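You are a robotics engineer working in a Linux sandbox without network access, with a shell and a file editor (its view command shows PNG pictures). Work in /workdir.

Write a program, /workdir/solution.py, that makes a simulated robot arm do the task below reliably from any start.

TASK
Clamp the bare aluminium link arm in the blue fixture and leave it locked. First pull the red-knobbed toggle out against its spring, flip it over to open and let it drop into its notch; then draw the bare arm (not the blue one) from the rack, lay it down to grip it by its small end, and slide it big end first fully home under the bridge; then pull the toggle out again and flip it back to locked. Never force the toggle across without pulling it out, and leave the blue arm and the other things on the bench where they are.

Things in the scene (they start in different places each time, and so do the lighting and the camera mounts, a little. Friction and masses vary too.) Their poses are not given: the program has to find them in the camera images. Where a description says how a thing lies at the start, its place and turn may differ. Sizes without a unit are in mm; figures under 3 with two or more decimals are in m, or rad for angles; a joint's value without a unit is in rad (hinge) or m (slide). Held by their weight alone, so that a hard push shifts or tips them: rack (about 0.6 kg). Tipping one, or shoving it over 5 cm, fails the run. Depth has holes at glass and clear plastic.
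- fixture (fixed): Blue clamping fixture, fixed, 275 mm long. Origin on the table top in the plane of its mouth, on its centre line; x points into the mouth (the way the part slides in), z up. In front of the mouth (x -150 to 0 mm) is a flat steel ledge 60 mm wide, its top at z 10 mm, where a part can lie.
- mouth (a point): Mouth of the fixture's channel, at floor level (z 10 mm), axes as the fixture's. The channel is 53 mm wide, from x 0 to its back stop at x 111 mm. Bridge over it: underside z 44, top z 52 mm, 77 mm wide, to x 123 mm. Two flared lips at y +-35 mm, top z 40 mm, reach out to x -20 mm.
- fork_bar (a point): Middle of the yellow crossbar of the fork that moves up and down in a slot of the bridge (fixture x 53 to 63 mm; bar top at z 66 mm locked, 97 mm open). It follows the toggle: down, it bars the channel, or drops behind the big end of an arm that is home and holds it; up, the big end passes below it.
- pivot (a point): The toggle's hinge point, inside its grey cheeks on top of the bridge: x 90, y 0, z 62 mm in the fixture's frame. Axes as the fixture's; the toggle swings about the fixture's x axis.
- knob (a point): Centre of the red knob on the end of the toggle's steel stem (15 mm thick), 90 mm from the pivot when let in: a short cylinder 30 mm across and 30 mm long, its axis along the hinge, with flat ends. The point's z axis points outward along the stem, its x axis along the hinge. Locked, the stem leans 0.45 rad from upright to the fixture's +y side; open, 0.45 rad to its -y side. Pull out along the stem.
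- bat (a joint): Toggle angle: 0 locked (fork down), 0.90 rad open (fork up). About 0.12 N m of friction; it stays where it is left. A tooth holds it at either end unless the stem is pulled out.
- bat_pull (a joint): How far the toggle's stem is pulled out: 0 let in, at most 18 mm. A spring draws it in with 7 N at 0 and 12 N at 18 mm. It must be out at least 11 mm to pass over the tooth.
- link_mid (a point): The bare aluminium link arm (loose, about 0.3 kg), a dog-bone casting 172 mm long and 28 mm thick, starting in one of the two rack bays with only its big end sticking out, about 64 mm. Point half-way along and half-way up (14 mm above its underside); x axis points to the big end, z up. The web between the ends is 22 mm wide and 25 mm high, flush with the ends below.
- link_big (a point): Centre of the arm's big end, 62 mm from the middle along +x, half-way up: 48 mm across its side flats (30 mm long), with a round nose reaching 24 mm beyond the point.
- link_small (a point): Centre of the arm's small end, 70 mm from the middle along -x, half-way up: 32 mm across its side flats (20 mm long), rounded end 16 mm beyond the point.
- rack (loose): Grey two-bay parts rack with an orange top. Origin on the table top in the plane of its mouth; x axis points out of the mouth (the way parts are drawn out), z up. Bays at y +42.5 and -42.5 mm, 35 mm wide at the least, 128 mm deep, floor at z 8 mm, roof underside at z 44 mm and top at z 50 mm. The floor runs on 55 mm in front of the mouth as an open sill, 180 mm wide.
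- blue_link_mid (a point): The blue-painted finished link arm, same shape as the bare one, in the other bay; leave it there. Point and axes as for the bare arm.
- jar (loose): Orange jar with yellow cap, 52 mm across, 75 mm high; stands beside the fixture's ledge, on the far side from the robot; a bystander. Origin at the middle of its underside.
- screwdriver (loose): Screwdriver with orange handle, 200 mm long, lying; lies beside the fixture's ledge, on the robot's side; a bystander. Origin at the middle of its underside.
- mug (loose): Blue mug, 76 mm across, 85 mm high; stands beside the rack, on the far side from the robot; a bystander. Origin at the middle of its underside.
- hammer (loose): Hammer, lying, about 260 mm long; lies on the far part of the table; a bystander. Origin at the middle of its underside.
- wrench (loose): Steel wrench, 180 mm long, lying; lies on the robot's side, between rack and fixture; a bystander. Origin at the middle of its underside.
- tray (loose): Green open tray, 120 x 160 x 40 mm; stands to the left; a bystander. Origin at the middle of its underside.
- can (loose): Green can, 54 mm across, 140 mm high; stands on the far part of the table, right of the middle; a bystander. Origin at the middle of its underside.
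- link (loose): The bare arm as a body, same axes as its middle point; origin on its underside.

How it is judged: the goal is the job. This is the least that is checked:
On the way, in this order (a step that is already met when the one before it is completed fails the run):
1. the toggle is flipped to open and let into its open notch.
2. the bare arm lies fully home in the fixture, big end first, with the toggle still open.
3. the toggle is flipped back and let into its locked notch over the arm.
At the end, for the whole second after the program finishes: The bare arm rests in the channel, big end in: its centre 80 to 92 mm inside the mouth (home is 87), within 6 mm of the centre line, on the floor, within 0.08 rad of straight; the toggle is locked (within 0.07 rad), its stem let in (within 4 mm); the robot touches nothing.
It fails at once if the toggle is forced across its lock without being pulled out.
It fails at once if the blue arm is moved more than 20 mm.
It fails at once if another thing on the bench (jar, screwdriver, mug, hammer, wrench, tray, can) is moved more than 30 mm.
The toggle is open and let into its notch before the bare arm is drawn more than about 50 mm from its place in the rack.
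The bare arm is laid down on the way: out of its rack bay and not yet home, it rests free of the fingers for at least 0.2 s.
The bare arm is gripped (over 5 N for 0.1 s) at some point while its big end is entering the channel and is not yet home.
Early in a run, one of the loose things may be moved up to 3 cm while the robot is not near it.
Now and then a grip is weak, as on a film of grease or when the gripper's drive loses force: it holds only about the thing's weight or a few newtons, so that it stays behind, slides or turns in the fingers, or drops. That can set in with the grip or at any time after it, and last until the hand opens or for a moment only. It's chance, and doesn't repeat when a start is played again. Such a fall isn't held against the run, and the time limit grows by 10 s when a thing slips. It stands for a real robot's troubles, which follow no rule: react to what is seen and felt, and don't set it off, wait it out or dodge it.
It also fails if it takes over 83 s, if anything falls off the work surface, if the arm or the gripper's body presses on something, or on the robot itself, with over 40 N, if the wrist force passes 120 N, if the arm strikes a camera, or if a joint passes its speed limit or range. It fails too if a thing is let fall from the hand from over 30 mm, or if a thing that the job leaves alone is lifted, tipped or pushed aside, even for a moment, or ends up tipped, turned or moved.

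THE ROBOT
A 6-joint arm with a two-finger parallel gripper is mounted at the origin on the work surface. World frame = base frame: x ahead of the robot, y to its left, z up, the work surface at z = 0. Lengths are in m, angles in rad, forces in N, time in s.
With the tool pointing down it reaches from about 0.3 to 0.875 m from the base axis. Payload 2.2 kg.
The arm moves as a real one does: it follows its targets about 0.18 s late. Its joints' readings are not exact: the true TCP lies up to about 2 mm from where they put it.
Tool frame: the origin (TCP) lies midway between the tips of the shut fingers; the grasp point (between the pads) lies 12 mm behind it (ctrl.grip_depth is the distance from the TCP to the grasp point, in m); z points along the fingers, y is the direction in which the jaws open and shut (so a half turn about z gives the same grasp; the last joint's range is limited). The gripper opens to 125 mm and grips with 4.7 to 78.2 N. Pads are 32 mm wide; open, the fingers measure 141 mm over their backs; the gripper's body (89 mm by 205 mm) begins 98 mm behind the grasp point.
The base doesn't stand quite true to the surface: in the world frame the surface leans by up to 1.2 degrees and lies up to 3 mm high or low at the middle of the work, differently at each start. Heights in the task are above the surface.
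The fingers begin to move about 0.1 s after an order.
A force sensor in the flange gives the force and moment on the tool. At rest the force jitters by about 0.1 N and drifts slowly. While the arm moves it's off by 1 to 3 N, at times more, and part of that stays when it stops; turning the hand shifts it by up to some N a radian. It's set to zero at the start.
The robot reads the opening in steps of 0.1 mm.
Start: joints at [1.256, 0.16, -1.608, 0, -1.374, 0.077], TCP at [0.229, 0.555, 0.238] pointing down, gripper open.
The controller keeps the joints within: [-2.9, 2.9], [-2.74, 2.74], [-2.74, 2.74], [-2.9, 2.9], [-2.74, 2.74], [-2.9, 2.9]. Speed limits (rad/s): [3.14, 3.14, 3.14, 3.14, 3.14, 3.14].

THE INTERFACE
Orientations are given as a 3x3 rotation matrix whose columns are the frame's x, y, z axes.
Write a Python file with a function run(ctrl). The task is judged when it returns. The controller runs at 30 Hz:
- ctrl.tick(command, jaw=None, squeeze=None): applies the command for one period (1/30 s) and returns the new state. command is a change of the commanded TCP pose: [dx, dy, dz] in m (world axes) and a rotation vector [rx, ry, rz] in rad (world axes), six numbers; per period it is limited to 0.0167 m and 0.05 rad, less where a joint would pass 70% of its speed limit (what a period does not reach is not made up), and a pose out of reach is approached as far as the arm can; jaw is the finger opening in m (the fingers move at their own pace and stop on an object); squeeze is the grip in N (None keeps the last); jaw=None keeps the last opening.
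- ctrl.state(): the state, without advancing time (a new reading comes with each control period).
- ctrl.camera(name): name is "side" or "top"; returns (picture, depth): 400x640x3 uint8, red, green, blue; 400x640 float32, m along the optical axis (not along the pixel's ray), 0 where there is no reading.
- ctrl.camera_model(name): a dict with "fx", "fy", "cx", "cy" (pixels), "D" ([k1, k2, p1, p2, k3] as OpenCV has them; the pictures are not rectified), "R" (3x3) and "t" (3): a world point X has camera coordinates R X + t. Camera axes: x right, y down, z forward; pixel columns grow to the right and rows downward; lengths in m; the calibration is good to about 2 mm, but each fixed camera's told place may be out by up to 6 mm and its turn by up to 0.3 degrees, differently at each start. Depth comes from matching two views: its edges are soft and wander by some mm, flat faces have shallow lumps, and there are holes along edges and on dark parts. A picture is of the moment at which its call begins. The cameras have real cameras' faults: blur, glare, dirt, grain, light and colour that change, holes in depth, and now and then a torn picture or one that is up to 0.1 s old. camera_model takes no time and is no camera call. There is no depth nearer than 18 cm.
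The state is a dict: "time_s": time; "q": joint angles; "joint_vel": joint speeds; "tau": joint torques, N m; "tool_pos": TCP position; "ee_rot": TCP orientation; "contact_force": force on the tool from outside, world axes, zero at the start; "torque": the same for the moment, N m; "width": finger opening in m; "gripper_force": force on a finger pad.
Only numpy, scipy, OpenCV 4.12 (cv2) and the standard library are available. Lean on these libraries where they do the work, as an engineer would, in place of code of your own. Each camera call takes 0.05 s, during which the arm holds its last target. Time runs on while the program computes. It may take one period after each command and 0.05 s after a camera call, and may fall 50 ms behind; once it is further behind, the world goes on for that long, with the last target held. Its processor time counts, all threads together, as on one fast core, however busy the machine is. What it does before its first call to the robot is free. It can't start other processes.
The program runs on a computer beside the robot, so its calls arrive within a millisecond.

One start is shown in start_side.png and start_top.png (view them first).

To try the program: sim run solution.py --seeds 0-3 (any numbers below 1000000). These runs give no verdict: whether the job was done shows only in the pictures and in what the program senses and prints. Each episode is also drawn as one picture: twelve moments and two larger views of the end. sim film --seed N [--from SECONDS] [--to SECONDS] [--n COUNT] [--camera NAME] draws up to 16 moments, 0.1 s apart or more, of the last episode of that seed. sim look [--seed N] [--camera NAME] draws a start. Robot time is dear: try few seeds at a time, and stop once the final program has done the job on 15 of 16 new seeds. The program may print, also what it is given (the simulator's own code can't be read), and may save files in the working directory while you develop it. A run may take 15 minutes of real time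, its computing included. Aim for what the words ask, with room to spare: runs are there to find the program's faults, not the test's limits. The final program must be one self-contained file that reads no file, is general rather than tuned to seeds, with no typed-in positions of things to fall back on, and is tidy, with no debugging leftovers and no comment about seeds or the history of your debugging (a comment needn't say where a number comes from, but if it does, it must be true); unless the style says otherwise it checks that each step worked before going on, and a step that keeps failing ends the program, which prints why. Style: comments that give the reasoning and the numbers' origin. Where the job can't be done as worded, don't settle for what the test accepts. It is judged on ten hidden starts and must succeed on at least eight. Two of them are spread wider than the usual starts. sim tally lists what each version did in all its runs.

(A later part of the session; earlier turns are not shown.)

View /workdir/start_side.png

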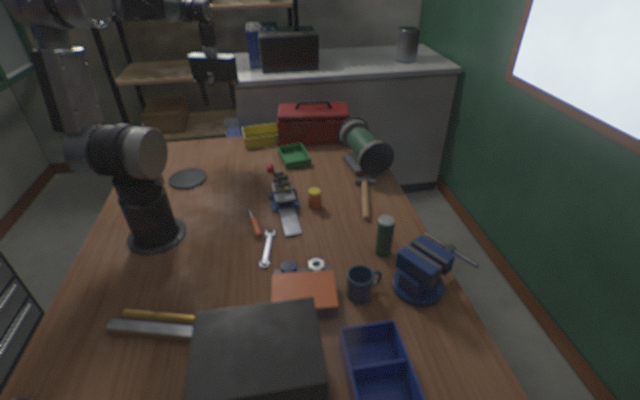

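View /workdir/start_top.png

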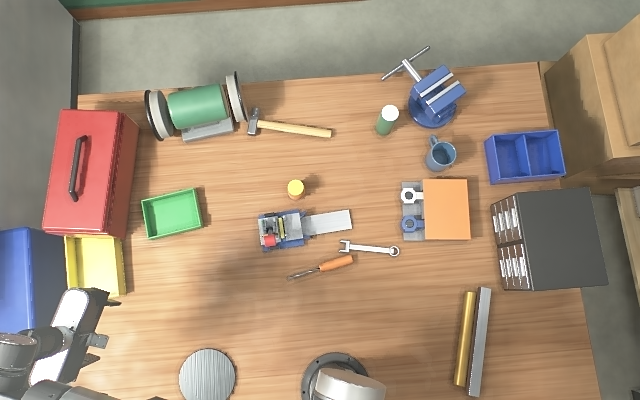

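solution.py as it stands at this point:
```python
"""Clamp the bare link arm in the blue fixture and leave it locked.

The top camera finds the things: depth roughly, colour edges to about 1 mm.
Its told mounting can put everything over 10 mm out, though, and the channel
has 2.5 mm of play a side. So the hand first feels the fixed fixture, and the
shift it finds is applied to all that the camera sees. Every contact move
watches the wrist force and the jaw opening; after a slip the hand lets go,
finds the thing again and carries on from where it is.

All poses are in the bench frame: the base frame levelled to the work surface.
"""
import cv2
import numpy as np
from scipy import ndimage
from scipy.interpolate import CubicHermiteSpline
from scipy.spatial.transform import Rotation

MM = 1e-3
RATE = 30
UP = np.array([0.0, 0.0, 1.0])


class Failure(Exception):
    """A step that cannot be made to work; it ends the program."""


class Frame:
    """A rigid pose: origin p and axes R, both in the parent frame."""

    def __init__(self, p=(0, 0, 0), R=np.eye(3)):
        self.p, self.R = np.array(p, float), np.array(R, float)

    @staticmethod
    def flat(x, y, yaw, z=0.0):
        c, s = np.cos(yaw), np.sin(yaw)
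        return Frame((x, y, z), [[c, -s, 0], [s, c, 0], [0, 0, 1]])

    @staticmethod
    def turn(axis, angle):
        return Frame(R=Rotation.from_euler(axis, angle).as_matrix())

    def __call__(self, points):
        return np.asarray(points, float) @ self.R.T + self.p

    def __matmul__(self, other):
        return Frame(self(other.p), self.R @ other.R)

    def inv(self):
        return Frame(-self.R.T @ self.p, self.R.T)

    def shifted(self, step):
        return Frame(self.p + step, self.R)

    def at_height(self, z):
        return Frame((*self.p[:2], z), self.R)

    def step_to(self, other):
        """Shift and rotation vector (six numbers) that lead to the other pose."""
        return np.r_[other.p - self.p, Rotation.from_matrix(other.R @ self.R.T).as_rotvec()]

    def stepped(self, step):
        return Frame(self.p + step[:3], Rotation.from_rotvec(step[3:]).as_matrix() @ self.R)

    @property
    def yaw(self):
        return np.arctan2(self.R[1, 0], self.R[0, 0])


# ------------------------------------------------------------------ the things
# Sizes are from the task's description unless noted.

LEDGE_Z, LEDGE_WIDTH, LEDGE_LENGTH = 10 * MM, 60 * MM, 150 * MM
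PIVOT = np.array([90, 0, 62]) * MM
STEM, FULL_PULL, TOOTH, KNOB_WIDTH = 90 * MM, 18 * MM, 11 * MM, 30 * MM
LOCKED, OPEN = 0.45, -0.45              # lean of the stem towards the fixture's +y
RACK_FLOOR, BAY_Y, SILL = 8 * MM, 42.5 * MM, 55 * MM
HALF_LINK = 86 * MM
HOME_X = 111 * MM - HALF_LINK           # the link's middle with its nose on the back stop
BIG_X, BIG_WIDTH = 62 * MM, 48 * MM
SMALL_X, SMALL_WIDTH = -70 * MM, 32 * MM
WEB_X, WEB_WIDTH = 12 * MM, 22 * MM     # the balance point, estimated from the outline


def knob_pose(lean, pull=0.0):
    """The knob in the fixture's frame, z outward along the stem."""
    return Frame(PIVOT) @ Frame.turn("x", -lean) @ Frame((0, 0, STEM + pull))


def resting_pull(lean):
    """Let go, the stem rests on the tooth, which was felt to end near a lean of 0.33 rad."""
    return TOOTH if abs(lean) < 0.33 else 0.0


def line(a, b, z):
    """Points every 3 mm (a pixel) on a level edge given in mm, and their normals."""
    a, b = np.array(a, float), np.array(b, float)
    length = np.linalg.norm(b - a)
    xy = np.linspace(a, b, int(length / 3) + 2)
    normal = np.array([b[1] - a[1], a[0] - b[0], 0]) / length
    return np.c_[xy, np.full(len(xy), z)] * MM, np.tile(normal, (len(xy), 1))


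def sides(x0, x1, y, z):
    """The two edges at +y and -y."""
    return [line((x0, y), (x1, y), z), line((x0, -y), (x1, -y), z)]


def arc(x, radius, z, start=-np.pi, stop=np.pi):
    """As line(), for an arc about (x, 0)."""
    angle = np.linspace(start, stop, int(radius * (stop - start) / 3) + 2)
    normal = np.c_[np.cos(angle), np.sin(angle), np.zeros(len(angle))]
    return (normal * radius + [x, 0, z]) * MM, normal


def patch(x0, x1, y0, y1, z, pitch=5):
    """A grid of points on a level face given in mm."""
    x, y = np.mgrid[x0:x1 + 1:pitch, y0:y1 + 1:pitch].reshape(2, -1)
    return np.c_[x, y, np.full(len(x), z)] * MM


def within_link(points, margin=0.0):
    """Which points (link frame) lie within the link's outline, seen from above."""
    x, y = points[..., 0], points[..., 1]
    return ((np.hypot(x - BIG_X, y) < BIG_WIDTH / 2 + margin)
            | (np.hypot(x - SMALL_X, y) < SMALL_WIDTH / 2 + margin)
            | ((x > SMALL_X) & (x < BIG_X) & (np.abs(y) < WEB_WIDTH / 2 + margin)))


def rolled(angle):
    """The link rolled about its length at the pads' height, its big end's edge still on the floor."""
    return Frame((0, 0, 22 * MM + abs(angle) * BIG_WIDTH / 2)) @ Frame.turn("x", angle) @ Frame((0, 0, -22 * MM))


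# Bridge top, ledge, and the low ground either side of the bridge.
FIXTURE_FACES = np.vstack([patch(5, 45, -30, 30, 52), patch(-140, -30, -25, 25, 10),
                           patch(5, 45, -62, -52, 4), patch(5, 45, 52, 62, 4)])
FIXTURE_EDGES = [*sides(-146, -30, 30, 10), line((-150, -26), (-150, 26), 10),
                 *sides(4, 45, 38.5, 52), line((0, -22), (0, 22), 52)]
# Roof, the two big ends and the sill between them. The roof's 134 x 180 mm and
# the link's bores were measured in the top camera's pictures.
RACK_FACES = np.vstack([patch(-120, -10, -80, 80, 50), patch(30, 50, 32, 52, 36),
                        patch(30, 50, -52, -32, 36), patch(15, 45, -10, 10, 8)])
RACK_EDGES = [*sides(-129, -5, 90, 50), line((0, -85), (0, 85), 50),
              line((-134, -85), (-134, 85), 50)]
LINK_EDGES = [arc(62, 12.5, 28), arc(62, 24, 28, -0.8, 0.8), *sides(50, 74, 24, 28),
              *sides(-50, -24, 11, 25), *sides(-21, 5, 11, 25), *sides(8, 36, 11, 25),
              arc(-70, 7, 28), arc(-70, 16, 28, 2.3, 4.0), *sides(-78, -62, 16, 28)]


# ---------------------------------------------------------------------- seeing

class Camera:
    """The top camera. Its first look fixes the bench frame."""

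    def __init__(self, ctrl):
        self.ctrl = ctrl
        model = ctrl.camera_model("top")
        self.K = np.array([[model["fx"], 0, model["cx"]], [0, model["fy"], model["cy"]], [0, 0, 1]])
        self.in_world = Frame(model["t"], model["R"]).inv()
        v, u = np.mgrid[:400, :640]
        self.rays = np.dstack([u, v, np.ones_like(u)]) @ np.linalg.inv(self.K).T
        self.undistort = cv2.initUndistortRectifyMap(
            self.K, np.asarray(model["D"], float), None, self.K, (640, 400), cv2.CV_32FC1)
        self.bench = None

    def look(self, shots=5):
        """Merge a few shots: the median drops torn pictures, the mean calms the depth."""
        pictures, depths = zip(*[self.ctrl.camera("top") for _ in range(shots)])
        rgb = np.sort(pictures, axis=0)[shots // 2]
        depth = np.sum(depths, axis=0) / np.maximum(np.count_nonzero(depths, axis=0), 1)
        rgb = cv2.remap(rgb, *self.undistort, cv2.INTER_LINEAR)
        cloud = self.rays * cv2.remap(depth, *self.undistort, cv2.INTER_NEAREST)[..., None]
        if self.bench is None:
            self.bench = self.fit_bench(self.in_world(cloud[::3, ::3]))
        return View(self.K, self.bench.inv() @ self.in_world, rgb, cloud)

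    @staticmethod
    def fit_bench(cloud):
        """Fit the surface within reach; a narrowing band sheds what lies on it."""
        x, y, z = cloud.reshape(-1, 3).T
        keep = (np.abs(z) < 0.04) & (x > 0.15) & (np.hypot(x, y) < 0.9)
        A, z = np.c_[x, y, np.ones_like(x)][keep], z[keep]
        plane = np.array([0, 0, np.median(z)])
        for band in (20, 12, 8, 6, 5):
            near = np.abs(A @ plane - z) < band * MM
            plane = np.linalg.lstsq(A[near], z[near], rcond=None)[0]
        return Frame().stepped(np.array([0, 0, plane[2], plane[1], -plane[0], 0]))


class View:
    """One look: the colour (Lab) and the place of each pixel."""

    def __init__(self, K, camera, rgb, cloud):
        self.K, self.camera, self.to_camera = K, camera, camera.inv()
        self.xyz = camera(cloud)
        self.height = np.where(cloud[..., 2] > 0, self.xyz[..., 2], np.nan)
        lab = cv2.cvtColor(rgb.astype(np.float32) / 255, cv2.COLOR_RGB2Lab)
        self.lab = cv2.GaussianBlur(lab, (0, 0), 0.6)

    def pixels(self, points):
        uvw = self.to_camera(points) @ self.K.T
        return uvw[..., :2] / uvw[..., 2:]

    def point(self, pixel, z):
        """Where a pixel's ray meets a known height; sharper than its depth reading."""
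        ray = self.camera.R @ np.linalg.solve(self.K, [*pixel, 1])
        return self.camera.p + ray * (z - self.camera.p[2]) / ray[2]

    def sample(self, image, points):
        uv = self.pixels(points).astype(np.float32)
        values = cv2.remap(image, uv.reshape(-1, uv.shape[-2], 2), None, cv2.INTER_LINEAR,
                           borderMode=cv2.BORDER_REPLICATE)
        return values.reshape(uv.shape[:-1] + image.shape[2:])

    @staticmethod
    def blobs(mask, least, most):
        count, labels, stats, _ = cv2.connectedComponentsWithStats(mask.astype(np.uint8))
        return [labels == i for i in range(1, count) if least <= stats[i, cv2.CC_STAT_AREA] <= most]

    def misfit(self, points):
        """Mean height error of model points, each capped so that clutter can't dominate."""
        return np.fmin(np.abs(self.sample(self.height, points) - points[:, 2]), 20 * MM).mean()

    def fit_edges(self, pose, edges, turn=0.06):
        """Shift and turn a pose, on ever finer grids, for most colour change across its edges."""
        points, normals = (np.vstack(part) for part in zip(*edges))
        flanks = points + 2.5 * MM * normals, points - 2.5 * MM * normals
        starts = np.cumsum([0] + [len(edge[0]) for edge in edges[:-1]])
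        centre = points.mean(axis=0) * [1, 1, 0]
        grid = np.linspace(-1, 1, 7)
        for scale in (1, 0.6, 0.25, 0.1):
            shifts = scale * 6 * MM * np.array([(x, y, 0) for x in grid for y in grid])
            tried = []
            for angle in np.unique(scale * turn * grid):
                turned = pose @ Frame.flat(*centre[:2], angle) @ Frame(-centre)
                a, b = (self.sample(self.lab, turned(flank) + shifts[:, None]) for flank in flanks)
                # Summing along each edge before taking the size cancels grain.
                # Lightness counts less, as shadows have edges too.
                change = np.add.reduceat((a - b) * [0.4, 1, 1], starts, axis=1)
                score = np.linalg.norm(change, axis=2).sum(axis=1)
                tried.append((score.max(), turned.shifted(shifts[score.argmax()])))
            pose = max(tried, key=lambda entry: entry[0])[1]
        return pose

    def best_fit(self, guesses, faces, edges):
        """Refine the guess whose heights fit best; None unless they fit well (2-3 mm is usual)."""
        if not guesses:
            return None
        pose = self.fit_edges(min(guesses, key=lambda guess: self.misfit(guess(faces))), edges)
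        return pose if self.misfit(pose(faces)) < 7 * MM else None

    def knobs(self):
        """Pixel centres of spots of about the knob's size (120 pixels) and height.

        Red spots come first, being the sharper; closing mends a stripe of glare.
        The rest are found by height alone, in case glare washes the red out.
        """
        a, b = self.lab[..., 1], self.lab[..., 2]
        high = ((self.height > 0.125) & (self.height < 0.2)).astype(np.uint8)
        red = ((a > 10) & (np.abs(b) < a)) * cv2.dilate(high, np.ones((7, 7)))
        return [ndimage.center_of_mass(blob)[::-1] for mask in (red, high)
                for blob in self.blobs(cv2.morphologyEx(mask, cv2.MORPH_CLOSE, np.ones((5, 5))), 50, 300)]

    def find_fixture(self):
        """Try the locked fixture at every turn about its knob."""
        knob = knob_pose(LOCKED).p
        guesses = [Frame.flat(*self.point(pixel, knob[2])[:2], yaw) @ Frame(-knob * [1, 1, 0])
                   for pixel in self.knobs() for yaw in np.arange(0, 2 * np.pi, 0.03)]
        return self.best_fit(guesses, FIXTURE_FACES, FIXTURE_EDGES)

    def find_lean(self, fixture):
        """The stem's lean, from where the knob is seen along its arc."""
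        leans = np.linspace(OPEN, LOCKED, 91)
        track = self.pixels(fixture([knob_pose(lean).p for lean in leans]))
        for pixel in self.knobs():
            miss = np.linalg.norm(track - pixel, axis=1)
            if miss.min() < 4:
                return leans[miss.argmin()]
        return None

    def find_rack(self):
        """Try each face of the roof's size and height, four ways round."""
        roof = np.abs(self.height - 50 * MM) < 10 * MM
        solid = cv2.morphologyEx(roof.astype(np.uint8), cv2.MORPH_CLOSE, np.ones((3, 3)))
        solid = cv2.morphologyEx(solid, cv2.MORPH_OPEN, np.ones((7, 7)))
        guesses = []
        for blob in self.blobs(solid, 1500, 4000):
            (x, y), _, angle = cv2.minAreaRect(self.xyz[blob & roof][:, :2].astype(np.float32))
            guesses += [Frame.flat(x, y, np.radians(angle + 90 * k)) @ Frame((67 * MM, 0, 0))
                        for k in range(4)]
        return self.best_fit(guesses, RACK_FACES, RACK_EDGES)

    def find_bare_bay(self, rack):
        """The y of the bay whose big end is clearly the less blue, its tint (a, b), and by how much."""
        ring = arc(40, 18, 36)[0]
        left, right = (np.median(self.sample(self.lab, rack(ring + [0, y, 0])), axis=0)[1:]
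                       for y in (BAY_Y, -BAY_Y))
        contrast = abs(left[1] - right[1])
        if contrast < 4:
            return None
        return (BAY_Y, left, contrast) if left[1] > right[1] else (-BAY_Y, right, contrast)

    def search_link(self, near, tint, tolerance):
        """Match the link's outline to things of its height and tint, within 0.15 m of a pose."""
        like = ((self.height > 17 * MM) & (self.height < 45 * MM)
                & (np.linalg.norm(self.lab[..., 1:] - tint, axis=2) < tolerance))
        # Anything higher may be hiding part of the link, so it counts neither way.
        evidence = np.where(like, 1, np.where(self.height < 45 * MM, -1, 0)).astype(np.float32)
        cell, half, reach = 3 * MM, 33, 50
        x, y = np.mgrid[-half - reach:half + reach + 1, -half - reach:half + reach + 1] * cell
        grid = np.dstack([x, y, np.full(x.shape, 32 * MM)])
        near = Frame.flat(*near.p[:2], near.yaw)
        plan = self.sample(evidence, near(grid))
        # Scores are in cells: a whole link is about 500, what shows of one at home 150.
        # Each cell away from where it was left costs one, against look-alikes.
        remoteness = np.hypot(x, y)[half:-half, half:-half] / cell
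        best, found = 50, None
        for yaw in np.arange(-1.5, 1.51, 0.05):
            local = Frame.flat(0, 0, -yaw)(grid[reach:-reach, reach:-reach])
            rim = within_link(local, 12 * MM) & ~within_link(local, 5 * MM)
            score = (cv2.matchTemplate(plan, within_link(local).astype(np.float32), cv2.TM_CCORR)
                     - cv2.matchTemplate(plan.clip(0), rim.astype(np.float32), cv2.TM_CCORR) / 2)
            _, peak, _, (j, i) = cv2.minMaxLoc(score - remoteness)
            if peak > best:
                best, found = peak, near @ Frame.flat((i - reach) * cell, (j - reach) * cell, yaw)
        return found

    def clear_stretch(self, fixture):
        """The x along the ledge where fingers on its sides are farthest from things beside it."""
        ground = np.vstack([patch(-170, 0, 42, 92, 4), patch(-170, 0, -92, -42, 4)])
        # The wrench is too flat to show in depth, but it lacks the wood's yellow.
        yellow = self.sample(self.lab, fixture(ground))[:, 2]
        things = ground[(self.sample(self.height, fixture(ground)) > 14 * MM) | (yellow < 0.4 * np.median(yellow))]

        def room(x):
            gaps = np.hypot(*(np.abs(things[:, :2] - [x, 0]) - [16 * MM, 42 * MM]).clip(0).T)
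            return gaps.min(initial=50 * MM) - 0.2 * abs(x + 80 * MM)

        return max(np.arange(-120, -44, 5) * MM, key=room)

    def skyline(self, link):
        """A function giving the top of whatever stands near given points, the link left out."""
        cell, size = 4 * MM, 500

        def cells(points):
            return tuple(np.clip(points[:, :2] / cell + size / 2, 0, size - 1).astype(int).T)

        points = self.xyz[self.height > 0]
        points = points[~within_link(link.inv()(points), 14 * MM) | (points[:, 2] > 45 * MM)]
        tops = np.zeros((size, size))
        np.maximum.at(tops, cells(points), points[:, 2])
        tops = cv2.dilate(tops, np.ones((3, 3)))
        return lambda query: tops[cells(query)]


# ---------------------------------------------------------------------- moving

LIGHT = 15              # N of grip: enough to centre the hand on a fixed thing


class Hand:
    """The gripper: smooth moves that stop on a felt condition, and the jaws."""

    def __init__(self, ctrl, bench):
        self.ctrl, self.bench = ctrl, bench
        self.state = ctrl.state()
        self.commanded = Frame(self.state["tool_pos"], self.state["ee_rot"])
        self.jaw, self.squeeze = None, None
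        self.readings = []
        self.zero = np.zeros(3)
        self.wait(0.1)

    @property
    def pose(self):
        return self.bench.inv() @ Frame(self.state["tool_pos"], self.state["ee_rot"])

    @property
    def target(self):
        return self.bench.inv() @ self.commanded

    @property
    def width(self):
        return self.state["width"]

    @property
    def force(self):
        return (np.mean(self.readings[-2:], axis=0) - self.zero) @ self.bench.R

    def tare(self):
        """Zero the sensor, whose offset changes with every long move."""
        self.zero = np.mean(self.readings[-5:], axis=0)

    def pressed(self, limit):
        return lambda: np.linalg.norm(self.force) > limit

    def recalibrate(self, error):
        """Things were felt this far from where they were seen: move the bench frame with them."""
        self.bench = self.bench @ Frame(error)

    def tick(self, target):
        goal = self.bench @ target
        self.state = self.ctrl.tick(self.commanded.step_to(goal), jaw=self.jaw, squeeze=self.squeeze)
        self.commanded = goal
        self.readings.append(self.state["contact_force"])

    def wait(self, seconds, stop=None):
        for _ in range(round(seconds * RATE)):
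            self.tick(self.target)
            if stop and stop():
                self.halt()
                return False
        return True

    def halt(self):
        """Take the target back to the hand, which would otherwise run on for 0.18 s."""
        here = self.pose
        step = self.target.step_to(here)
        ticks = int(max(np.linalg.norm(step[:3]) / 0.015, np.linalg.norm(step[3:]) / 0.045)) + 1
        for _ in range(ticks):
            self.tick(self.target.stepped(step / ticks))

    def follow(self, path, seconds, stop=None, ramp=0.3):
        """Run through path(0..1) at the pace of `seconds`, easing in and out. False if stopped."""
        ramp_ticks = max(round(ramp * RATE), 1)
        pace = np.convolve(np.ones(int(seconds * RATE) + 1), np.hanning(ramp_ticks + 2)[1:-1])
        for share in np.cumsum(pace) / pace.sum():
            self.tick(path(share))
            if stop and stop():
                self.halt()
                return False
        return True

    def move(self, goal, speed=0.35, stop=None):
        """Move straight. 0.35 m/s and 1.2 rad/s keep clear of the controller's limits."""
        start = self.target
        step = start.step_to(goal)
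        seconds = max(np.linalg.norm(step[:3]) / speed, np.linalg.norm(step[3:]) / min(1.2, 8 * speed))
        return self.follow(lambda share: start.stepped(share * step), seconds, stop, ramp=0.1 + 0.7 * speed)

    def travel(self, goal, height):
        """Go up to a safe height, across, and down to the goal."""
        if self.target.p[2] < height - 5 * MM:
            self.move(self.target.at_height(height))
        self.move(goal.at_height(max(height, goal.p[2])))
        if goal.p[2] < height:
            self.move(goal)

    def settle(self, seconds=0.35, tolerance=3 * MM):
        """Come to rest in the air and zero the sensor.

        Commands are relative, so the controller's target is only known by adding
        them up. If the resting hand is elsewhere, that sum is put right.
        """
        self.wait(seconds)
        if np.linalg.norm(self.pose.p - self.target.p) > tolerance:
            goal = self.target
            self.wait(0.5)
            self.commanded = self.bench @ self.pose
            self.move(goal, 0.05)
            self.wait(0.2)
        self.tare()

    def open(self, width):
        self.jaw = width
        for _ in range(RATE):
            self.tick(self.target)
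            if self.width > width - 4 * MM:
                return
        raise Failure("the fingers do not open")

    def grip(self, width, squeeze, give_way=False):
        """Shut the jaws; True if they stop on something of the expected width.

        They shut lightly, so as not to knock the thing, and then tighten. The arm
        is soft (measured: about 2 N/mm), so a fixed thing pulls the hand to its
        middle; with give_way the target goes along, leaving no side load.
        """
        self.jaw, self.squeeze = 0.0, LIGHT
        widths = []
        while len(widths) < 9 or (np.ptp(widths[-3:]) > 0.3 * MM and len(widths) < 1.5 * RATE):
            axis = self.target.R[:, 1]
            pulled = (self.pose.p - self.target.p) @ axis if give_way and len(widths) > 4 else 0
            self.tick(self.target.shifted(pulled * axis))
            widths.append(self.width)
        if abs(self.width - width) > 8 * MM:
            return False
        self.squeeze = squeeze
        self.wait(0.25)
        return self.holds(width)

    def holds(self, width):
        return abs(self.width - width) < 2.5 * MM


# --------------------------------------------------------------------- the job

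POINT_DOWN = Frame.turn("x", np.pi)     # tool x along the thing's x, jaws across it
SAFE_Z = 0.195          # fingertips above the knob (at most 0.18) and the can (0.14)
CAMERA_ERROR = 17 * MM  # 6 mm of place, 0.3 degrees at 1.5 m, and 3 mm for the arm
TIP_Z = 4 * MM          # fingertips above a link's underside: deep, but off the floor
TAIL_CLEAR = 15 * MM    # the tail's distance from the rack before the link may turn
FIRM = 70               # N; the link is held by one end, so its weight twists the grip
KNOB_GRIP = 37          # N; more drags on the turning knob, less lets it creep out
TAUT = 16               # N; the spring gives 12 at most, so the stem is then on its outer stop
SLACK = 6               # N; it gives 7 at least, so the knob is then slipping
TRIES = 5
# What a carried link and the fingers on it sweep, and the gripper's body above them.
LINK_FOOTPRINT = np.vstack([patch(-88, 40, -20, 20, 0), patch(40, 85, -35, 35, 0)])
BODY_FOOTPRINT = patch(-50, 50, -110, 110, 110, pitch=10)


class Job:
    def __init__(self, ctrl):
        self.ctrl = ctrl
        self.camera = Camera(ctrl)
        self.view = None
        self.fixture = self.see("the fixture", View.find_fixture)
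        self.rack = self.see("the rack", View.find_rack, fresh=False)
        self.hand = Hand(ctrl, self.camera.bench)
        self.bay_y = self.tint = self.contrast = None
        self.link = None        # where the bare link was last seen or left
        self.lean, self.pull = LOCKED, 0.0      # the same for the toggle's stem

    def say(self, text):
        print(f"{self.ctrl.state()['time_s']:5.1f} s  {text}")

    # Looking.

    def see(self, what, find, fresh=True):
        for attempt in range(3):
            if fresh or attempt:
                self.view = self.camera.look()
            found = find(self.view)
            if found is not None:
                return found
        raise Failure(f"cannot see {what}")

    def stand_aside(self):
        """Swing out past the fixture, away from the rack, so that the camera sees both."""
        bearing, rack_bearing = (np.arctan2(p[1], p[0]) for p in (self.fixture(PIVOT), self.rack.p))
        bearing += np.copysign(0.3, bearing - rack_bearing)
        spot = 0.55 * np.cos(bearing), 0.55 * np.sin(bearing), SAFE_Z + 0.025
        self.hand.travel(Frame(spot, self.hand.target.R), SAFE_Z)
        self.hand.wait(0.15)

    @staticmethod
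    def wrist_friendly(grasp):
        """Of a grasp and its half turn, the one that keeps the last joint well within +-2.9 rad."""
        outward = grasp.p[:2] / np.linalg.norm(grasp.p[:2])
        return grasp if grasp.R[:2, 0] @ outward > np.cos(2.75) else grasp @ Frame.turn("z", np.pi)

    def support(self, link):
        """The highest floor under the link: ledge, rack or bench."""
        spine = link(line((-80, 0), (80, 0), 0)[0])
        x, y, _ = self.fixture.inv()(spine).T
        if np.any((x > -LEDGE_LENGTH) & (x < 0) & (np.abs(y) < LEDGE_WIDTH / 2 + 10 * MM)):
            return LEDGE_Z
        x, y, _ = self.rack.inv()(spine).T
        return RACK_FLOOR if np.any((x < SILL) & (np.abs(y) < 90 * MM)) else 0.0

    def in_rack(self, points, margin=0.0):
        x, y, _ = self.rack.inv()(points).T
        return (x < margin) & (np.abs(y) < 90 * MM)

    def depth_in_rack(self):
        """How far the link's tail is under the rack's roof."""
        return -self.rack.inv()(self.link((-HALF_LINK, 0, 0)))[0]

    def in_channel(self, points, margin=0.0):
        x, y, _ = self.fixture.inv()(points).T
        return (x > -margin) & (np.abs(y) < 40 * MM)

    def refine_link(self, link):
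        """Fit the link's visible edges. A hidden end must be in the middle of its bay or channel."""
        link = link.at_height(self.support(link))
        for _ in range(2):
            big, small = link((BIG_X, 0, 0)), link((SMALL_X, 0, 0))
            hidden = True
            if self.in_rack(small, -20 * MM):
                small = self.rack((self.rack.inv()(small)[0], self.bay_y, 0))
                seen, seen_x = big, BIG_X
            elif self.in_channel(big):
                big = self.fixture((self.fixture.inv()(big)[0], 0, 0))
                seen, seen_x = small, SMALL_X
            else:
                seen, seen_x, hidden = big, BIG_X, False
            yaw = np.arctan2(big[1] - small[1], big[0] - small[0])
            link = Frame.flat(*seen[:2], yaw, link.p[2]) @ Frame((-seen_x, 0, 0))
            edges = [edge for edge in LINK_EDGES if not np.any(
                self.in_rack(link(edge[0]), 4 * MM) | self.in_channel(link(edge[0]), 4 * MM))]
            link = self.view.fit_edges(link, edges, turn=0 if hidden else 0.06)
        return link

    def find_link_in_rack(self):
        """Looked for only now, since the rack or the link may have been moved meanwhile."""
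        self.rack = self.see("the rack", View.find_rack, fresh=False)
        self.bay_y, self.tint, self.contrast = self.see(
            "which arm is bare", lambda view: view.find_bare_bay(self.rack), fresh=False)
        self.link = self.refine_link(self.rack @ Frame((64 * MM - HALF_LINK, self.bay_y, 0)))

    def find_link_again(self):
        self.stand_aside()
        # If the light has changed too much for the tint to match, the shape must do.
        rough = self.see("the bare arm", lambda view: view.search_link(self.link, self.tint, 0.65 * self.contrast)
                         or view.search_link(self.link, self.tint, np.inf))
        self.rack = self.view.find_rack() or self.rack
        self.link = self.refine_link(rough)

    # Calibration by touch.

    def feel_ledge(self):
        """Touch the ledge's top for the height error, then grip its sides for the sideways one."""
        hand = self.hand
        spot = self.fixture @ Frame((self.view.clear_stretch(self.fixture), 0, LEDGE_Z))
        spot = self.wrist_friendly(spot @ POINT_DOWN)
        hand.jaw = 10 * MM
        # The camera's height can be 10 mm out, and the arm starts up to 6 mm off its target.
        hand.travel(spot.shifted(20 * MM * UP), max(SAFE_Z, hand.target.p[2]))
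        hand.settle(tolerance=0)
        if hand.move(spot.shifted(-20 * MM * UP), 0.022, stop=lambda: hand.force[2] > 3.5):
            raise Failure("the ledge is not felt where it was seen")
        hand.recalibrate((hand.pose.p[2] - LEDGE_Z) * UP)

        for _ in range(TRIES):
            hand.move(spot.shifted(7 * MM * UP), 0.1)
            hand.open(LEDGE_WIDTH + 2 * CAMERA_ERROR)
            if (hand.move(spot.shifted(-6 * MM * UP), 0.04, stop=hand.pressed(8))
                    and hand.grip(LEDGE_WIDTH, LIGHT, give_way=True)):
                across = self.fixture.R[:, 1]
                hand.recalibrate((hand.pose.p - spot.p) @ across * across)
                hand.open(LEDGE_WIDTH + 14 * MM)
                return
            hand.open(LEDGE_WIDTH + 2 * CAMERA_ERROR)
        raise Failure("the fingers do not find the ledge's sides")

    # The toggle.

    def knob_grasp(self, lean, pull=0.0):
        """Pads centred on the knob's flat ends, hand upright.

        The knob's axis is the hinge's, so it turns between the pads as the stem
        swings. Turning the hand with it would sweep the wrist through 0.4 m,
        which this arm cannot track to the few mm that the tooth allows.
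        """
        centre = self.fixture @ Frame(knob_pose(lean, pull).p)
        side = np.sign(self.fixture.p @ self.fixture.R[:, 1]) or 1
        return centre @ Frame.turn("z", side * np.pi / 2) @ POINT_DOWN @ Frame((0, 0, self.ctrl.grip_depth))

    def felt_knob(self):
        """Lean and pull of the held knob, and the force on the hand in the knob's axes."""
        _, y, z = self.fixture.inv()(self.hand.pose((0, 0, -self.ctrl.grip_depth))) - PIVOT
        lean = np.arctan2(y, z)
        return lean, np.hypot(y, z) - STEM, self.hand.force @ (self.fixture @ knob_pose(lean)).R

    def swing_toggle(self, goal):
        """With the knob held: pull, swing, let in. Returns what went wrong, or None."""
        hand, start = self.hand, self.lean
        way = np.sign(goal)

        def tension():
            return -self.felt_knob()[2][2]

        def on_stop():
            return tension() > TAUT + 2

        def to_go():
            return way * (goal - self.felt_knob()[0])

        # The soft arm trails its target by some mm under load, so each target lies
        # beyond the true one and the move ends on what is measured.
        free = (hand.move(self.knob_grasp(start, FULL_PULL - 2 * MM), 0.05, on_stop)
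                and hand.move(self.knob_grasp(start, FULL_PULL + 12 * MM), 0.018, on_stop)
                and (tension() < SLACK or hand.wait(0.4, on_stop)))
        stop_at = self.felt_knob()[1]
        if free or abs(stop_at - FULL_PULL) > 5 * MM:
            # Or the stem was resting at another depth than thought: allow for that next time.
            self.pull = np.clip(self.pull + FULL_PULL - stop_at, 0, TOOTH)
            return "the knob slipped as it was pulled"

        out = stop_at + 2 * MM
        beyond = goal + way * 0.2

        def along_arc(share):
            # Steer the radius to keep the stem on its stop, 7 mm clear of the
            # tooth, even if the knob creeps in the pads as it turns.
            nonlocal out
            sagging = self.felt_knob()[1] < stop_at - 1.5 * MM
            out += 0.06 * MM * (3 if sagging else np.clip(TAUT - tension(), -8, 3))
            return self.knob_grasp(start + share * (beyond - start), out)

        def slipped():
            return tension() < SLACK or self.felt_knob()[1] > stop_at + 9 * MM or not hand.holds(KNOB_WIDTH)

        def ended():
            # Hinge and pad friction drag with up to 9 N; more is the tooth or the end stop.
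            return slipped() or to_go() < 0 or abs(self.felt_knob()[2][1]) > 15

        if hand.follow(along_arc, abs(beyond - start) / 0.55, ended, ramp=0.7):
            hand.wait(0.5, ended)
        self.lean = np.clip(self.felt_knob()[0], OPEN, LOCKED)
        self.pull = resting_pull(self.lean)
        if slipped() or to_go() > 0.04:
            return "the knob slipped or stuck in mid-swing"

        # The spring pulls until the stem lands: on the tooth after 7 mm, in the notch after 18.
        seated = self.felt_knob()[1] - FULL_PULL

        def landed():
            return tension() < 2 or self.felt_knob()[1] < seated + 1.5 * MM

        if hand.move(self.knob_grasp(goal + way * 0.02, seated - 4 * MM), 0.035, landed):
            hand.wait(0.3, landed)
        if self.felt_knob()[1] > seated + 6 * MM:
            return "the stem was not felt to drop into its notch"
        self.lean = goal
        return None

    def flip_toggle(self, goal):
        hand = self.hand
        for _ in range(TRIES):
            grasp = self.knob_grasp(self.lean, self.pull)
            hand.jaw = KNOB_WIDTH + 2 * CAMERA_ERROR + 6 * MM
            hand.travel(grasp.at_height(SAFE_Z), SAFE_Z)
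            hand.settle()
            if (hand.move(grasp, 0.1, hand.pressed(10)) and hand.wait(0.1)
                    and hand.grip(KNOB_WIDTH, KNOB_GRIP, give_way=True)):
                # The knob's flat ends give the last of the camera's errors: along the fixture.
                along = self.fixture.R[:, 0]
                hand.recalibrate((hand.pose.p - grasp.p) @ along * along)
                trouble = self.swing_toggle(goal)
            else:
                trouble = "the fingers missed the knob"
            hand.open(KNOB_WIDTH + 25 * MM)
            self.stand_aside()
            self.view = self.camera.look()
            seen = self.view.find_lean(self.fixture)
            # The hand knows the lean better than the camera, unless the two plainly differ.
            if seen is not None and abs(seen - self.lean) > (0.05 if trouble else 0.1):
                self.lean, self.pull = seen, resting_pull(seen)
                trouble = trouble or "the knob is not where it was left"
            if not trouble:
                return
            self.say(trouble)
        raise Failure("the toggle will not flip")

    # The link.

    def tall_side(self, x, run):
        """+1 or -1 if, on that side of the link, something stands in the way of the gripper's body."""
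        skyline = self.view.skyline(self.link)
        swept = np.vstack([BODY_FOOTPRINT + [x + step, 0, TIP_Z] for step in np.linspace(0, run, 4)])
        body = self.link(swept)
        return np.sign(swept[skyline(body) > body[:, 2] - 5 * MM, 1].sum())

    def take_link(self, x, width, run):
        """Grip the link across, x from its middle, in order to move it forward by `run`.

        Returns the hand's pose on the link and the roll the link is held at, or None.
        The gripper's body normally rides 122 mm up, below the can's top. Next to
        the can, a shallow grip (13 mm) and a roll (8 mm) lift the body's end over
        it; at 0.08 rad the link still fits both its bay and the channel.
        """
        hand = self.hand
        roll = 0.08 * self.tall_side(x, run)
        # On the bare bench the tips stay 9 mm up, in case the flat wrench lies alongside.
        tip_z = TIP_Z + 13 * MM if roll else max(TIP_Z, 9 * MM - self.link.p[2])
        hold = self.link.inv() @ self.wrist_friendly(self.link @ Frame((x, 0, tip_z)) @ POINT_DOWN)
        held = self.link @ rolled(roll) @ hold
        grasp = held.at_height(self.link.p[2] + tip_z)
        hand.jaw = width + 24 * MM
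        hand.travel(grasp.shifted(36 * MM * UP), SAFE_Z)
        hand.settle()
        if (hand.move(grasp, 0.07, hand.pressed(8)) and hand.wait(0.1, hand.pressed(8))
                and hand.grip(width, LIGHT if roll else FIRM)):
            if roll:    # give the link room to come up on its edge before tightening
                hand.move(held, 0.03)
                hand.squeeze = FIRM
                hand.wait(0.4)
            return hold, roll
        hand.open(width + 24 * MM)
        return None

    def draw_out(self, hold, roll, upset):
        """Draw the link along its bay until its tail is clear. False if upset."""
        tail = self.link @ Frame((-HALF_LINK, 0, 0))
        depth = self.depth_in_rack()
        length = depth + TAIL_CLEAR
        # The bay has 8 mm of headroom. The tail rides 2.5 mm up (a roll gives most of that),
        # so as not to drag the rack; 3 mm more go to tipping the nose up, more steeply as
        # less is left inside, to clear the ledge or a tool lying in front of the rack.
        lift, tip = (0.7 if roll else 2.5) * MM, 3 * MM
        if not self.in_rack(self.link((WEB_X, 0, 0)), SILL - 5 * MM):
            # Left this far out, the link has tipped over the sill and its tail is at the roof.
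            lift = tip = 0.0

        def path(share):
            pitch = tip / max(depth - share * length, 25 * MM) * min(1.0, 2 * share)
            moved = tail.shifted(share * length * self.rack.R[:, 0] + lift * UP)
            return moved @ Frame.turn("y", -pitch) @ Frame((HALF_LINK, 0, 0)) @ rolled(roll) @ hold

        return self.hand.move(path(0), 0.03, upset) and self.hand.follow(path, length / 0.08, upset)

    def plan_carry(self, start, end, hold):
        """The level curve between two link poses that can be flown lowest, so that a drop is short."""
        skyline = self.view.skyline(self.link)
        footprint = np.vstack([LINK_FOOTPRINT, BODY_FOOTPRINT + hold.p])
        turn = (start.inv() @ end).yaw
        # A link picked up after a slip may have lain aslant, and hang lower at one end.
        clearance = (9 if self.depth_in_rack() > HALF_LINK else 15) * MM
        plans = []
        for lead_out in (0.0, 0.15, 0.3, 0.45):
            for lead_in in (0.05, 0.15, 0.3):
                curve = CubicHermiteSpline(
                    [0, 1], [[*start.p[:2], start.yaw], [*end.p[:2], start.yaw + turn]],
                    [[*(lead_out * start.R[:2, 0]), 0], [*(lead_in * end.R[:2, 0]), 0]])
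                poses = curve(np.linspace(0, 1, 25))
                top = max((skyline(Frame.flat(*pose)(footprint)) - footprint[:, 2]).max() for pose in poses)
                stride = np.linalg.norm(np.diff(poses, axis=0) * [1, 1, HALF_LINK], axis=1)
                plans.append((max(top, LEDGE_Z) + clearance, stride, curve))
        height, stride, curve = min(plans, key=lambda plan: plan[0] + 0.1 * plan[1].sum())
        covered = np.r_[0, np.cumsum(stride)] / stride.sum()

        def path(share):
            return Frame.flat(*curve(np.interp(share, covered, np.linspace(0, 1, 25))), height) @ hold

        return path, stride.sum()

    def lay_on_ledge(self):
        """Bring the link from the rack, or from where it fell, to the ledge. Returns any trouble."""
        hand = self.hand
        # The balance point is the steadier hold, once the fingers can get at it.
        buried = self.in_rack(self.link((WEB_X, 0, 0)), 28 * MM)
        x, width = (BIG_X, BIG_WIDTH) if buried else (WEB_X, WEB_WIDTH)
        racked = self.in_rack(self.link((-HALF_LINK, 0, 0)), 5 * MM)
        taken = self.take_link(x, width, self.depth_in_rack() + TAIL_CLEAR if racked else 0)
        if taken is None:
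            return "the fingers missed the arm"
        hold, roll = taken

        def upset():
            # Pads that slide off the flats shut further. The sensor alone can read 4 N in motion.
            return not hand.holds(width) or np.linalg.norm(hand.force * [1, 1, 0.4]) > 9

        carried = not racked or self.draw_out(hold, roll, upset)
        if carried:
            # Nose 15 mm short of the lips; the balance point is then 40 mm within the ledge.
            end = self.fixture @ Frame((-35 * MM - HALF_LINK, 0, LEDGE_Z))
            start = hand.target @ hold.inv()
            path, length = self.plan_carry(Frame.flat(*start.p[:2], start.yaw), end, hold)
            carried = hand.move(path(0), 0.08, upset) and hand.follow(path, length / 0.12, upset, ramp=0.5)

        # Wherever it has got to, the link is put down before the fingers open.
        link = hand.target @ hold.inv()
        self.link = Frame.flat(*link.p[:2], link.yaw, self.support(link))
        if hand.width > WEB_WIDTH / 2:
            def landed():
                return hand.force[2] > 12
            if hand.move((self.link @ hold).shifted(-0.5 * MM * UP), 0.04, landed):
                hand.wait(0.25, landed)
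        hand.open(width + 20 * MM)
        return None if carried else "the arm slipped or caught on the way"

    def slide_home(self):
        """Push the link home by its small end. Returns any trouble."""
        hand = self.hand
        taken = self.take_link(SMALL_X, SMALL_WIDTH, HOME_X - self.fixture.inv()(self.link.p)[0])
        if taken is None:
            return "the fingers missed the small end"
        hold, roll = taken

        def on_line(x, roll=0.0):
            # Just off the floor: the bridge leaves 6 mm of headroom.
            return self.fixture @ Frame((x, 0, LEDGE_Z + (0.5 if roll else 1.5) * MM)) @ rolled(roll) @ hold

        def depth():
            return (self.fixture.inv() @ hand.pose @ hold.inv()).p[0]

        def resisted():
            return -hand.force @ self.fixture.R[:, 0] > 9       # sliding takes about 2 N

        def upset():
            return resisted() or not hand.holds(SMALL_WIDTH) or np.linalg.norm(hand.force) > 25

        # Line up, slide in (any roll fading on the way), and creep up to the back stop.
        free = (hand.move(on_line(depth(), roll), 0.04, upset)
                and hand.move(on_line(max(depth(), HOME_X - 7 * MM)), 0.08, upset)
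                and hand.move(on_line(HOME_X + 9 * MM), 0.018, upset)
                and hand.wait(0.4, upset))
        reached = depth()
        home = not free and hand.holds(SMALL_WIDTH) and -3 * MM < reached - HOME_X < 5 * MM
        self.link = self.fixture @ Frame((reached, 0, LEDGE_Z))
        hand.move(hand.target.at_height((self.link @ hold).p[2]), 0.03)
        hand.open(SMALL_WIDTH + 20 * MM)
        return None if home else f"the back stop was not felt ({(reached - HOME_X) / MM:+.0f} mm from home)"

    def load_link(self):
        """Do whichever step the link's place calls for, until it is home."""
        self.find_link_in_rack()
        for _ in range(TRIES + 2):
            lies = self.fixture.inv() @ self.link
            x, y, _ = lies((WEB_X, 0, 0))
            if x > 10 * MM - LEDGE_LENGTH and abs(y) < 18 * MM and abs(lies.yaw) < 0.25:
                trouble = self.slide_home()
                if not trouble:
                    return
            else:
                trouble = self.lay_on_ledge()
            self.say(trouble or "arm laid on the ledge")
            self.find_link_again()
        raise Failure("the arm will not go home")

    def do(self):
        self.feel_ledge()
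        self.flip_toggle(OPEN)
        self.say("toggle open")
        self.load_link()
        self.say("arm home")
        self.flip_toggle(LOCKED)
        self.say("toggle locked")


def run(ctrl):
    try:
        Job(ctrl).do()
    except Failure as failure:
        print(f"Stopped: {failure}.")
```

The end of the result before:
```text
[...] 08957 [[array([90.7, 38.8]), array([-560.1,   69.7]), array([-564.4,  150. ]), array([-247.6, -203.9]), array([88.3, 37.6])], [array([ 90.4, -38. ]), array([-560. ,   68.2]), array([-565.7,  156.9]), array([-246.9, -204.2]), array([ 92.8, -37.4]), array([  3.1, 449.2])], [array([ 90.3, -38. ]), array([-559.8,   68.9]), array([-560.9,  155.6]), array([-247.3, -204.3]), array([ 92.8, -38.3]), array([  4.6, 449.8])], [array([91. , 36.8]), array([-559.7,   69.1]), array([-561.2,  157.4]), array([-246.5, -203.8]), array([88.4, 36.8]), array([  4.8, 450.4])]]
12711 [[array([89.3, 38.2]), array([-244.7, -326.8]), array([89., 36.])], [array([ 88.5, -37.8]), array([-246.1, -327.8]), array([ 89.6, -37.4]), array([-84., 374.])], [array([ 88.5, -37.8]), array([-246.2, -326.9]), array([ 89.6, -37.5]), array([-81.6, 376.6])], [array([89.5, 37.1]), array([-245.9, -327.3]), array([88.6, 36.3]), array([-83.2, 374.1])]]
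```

```bash
cd /workdir; python3 - <<'E'
s=open('solution.py').read()
s=s.replace("# If the light has changed too much for the tint to match, the shape must do.","# The second, looser match allows for changed light yet still leaves the blue arm out.").replace("self.tint, np.inf))","self.tint, 0.85 * self.contrast))")
open('solution.py','w').write(s)
E
cat solution.py dbg.py > t.py; for s in 11 21 26; do sim run t.py --seeds $s; done; sim tally | tail -2
```

```text
seed 11: stopped at 0.58 s: the program stopped with an error, or used up its computing time (0.58 s, 0.2 s of it while the program computed)
  peaks (forces smoothed over 0.04 s; joint_speed as a share of its limit): {'wrist_N': 0.83, 'joint_speed': 0.0}
  printed:
    Traceback (most recent call last):
      File "/workdir/t.py", line 963, in run
        _run(L)
        ~~~~^^^
      File "/workdir/t.py", line 924, in run
        Job(ctrl).do()
        ~~~~~~~~~~~~^^
      File "/workdir/t.py", line 913, in do
        self.feel_ledge()
        ~~~~~~~~~~~~~~~^^
      File "/workdir/t.py", line 618, in feel_ledge
        hand.travel(spot.shifted(20 * MM * UP), max(SAFE_Z, hand.target.p[2]))
        ~~~~~~~~~~~^^^^^^^^^^^^^^^^^^^^^^^^^^^^^^^^^^^^^^^^^^^^^^^^^^^^^^^^^^^
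      File "/workdir/t.py", line 444, in travel
        self.move(goal.at_height(max(height, goal.p[2])))
        ~~~~~~~~~^^^^^^^^^^^^^^^^^^^^^^^^^^^^^^^^^^^^^^^^
      File "/workdir/t.py", line 438, in move
        return self.follow(lambda share: start.stepped(share * step), seconds, stop, ramp=0.1 + 0.7 * speed)
               ~~~~~~~~~~~^^^^^^^^^^^^^^^^^^^^^^^^^^^^^^^^^^^^^^^^^^^^^^^^^^^^^^^^^^^^^^^^^^^^^^^^^^^^^^^^^^
      File "/workdir/t.py", line 427, in follow
        self.tick(path(share))
        ~~~~~~~~~^^^^^^^^^^^^^
      File "/workdir/t.py", line 402, in tick
        self.state = self.ctrl.tick(self.commanded.step_to(goal), jaw=self.jaw, squeeze=self.squeeze)
                     ~~~~~~~~~~~~~~^^^^^^^^^^^^^^^^^^^^^^^^^^^^^^^^^^^^^^^^^^^^^^^^^^^^^^^^^^^^^^^^^^
      File "/workdir/t.py", line 956, in tick
        j=_J[-1];h=j.hand; s.rows.append(dict(st=st,n='/'.join(names[:0:-1]),p=j.fixture.inv()(h.pose.p),tg=j.fixture.inv()(h.target.p),F=h.force@h.pose.R,M=h.moment@h.pose.R,k=j.felt_knob()))
                                                                                                                                                             ^^^^^^^^
    AttributeError: 'Hand' object has no attribute 'moment'
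    
    During handling of the above exception, another exception occurred:
    
    Traceback (most recent call last):
      File "/workdir/t.py", line 968, in run
        k='%05d'%(abs(m['t'][0])*1e6%1e5); q=np.array([r['st']['q'] for r in L.rows]); print('log',k,'q',q.min(0).round(2),q.max(0).round(2))
                                                                                                         ~~~~~^^^
    ValueError: zero-size array to reduction operation minimum which has no identity
       fix [0.474 0.16  0.   ] 1.36 rack [ 0.424 -0.251  0.   ] 1.32
seed 11 drawn, picture: /workdir/pics/film_23_11.png
1 run
seed 21: stopped at 0.57 s: the program stopped with an error, or used up its computing time (0.57 s, 0.18 s of it while the program computed)
  peaks (forces smoothed over 0.04 s; joint_speed as a share of its limit): {'wrist_N': 0.82, 'joint_speed': 0.0}
  printed:
    Traceback (most recent call last):
      File "/workdir/t.py", line 963, in run
        _run(L)
        ~~~~^^^
      File "/workdir/t.py", line 924, in run
        Job(ctrl).do()
        ~~~~~~~~~~~~^^
      File "/workdir/t.py", line 913, in do
        self.feel_ledge()
        ~~~~~~~~~~~~~~~^^
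      File "/workdir/t.py", line 618, in feel_ledge
        hand.travel(spot.shifted(20 * MM * UP), max(SAFE_Z, hand.target.p[2]))
        ~~~~~~~~~~~^^^^^^^^^^^^^^^^^^^^^^^^^^^^^^^^^^^^^^^^^^^^^^^^^^^^^^^^^^^
      File "/workdir/t.py", line 444, in travel
        self.move(goal.at_height(max(height, goal.p[2])))
        ~~~~~~~~~^^^^^^^^^^^^^^^^^^^^^^^^^^^^^^^^^^^^^^^^
      File "/workdir/t.py", line 438, in move
        return self.follow(lambda share: start.stepped(share * step), seconds, stop, ramp=0.1 + 0.7 * speed)
               ~~~~~~~~~~~^^^^^^^^^^^^^^^^^^^^^^^^^^^^^^^^^^^^^^^^^^^^^^^^^^^^^^^^^^^^^^^^^^^^^^^^^^^^^^^^^^
      File "/workdir/t.py", line 427, in follow
        self.tick(path(share))
        ~~~~~~~~~^^^^^^^^^^^^^
      File "/workdir/t.py", line 402, in tick
        self.state = self.ctrl.tick(self.commanded.step_to(goal), jaw=self.jaw, squeeze=self.squeeze)
                     ~~~~~~~~~~~~~~^^^^^^^^^^^^^^^^^^^^^^^^^^^^^^^^^^^^^^^^^^^^^^^^^^^^^^^^^^^^^^^^^^
      File "/workdir/t.py", line 956, in tick
        j=_J[-1];h=j.hand; s.rows.append(dict(st=st,n='/'.join(names[:0:-1]),p=j.fixture.inv()(h.pose.p),tg=j.fixture.inv()(h.target.p),F=h.force@h.pose.R,M=h.moment@h.pose.R,k=j.felt_knob()))
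                                                                                                                                                             ^^^^^^^^
    AttributeError: 'Hand' object has no attribute 'moment'
    
    During handling of the above exception, another exception occurred:
    
    Traceback (most recent call last):
      File "/workdir/t.py", line 968, in run
        k='%05d'%(abs(m['t'][0])*1e6%1e5); q=np.array([r['st']['q'] for r in L.rows]); print('log',k,'q',q.min(0).round(2),q.max(0).round(2))
                                                                                                         ~~~~~^^^
    ValueError: zero-size array to reduction operation minimum which has no identity
       fix [0.572 0.12  0.   ] 1.31 rack [ 0.545 -0.238  0.   ] 1.35
seed 21 drawn, picture: /workdir/pics/film_24_21.png
1 run
seed 26: stopped at 0.57 s: the program stopped with an error, or used up its computing time (0.57 s, 0.18 s of it while the program computed)
  peaks (forces smoothed over 0.04 s; joint_speed as a share of its limit): {'wrist_N': 0.14, 'joint_speed': 0.0}
  printed:
    Traceback (most recent call last):
      File "/workdir/t.py", line 963, in run
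        _run(L)
        ~~~~^^^
      File "/workdir/t.py", line 924, in run
        Job(ctrl).do()
        ~~~~~~~~~~~~^^
      File "/workdir/t.py", line 913, in do
        self.feel_ledge()
        ~~~~~~~~~~~~~~~^^
      File "/workdir/t.py", line 618, in feel_ledge
        hand.travel(spot.shifted(20 * MM * UP), max(SAFE_Z, hand.target.p[2]))
        ~~~~~~~~~~~^^^^^^^^^^^^^^^^^^^^^^^^^^^^^^^^^^^^^^^^^^^^^^^^^^^^^^^^^^^
      File "/workdir/t.py", line 444, in travel
        self.move(goal.at_height(max(height, goal.p[2])))
        ~~~~~~~~~^^^^^^^^^^^^^^^^^^^^^^^^^^^^^^^^^^^^^^^^
      File "/workdir/t.py", line 438, in move
        return self.follow(lambda share: start.stepped(share * step), seconds, stop, ramp=0.1 + 0.7 * speed)
               ~~~~~~~~~~~^^^^^^^^^^^^^^^^^^^^^^^^^^^^^^^^^^^^^^^^^^^^^^^^^^^^^^^^^^^^^^^^^^^^^^^^^^^^^^^^^^
      File "/workdir/t.py", line 427, in follow
        self.tick(path(share))
        ~~~~~~~~~^^^^^^^^^^^^^
      File "/workdir/t.py", line 402, in tick
        self.state = self.ctrl.tick(self.commanded.step_to(goal), jaw=self.jaw, squeeze=self.squeeze)
                     ~~~~~~~~~~~~~~^^^^^^^^^^^^^^^^^^^^^^^^^^^^^^^^^^^^^^^^^^^^^^^^^^^^^^^^^^^^^^^^^^
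      File "/workdir/t.py", line 956, in tick
        j=_J[-1];h=j.hand; s.rows.append(dict(st=st,n='/'.join(names[:0:-1]),p=j.fixture.inv()(h.pose.p),tg=j.fixture.inv()(h.target.p),F=h.force@h.pose.R,M=h.moment@h.pose.R,k=j.felt_knob()))
                                                                                                                                                             ^^^^^^^^
    AttributeError: 'Hand' object has no attribute 'moment'
    
    During handling of the above exception, another exception occurred:
    
    Traceback (most recent call last):
      File "/workdir/t.py", line 968, in run
        k='%05d'%(abs(m['t'][0])*1e6%1e5); q=np.array([r['st']['q'] for r in L.rows]); print('log',k,'q',q.min(0).round(2),q.max(0).round(2))
                                                                                                         ~~~~~^^^
    ValueError: zero-size array to reduction operation minimum which has no identity
       fix [0.602 0.174 0.   ] 1.66 rack [ 0.595 -0.174  0.   ] 1.77
seed 26 drawn, picture: /workdir/pics/film_25_26.png
1 run
version 7, t.py: 3 runs, on seeds 11,21,26; peak wrist force 1 N, highest fall 0 mm, largest shift of a thing to be left alone 0 mm
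The program as it stands hasn't run.
```

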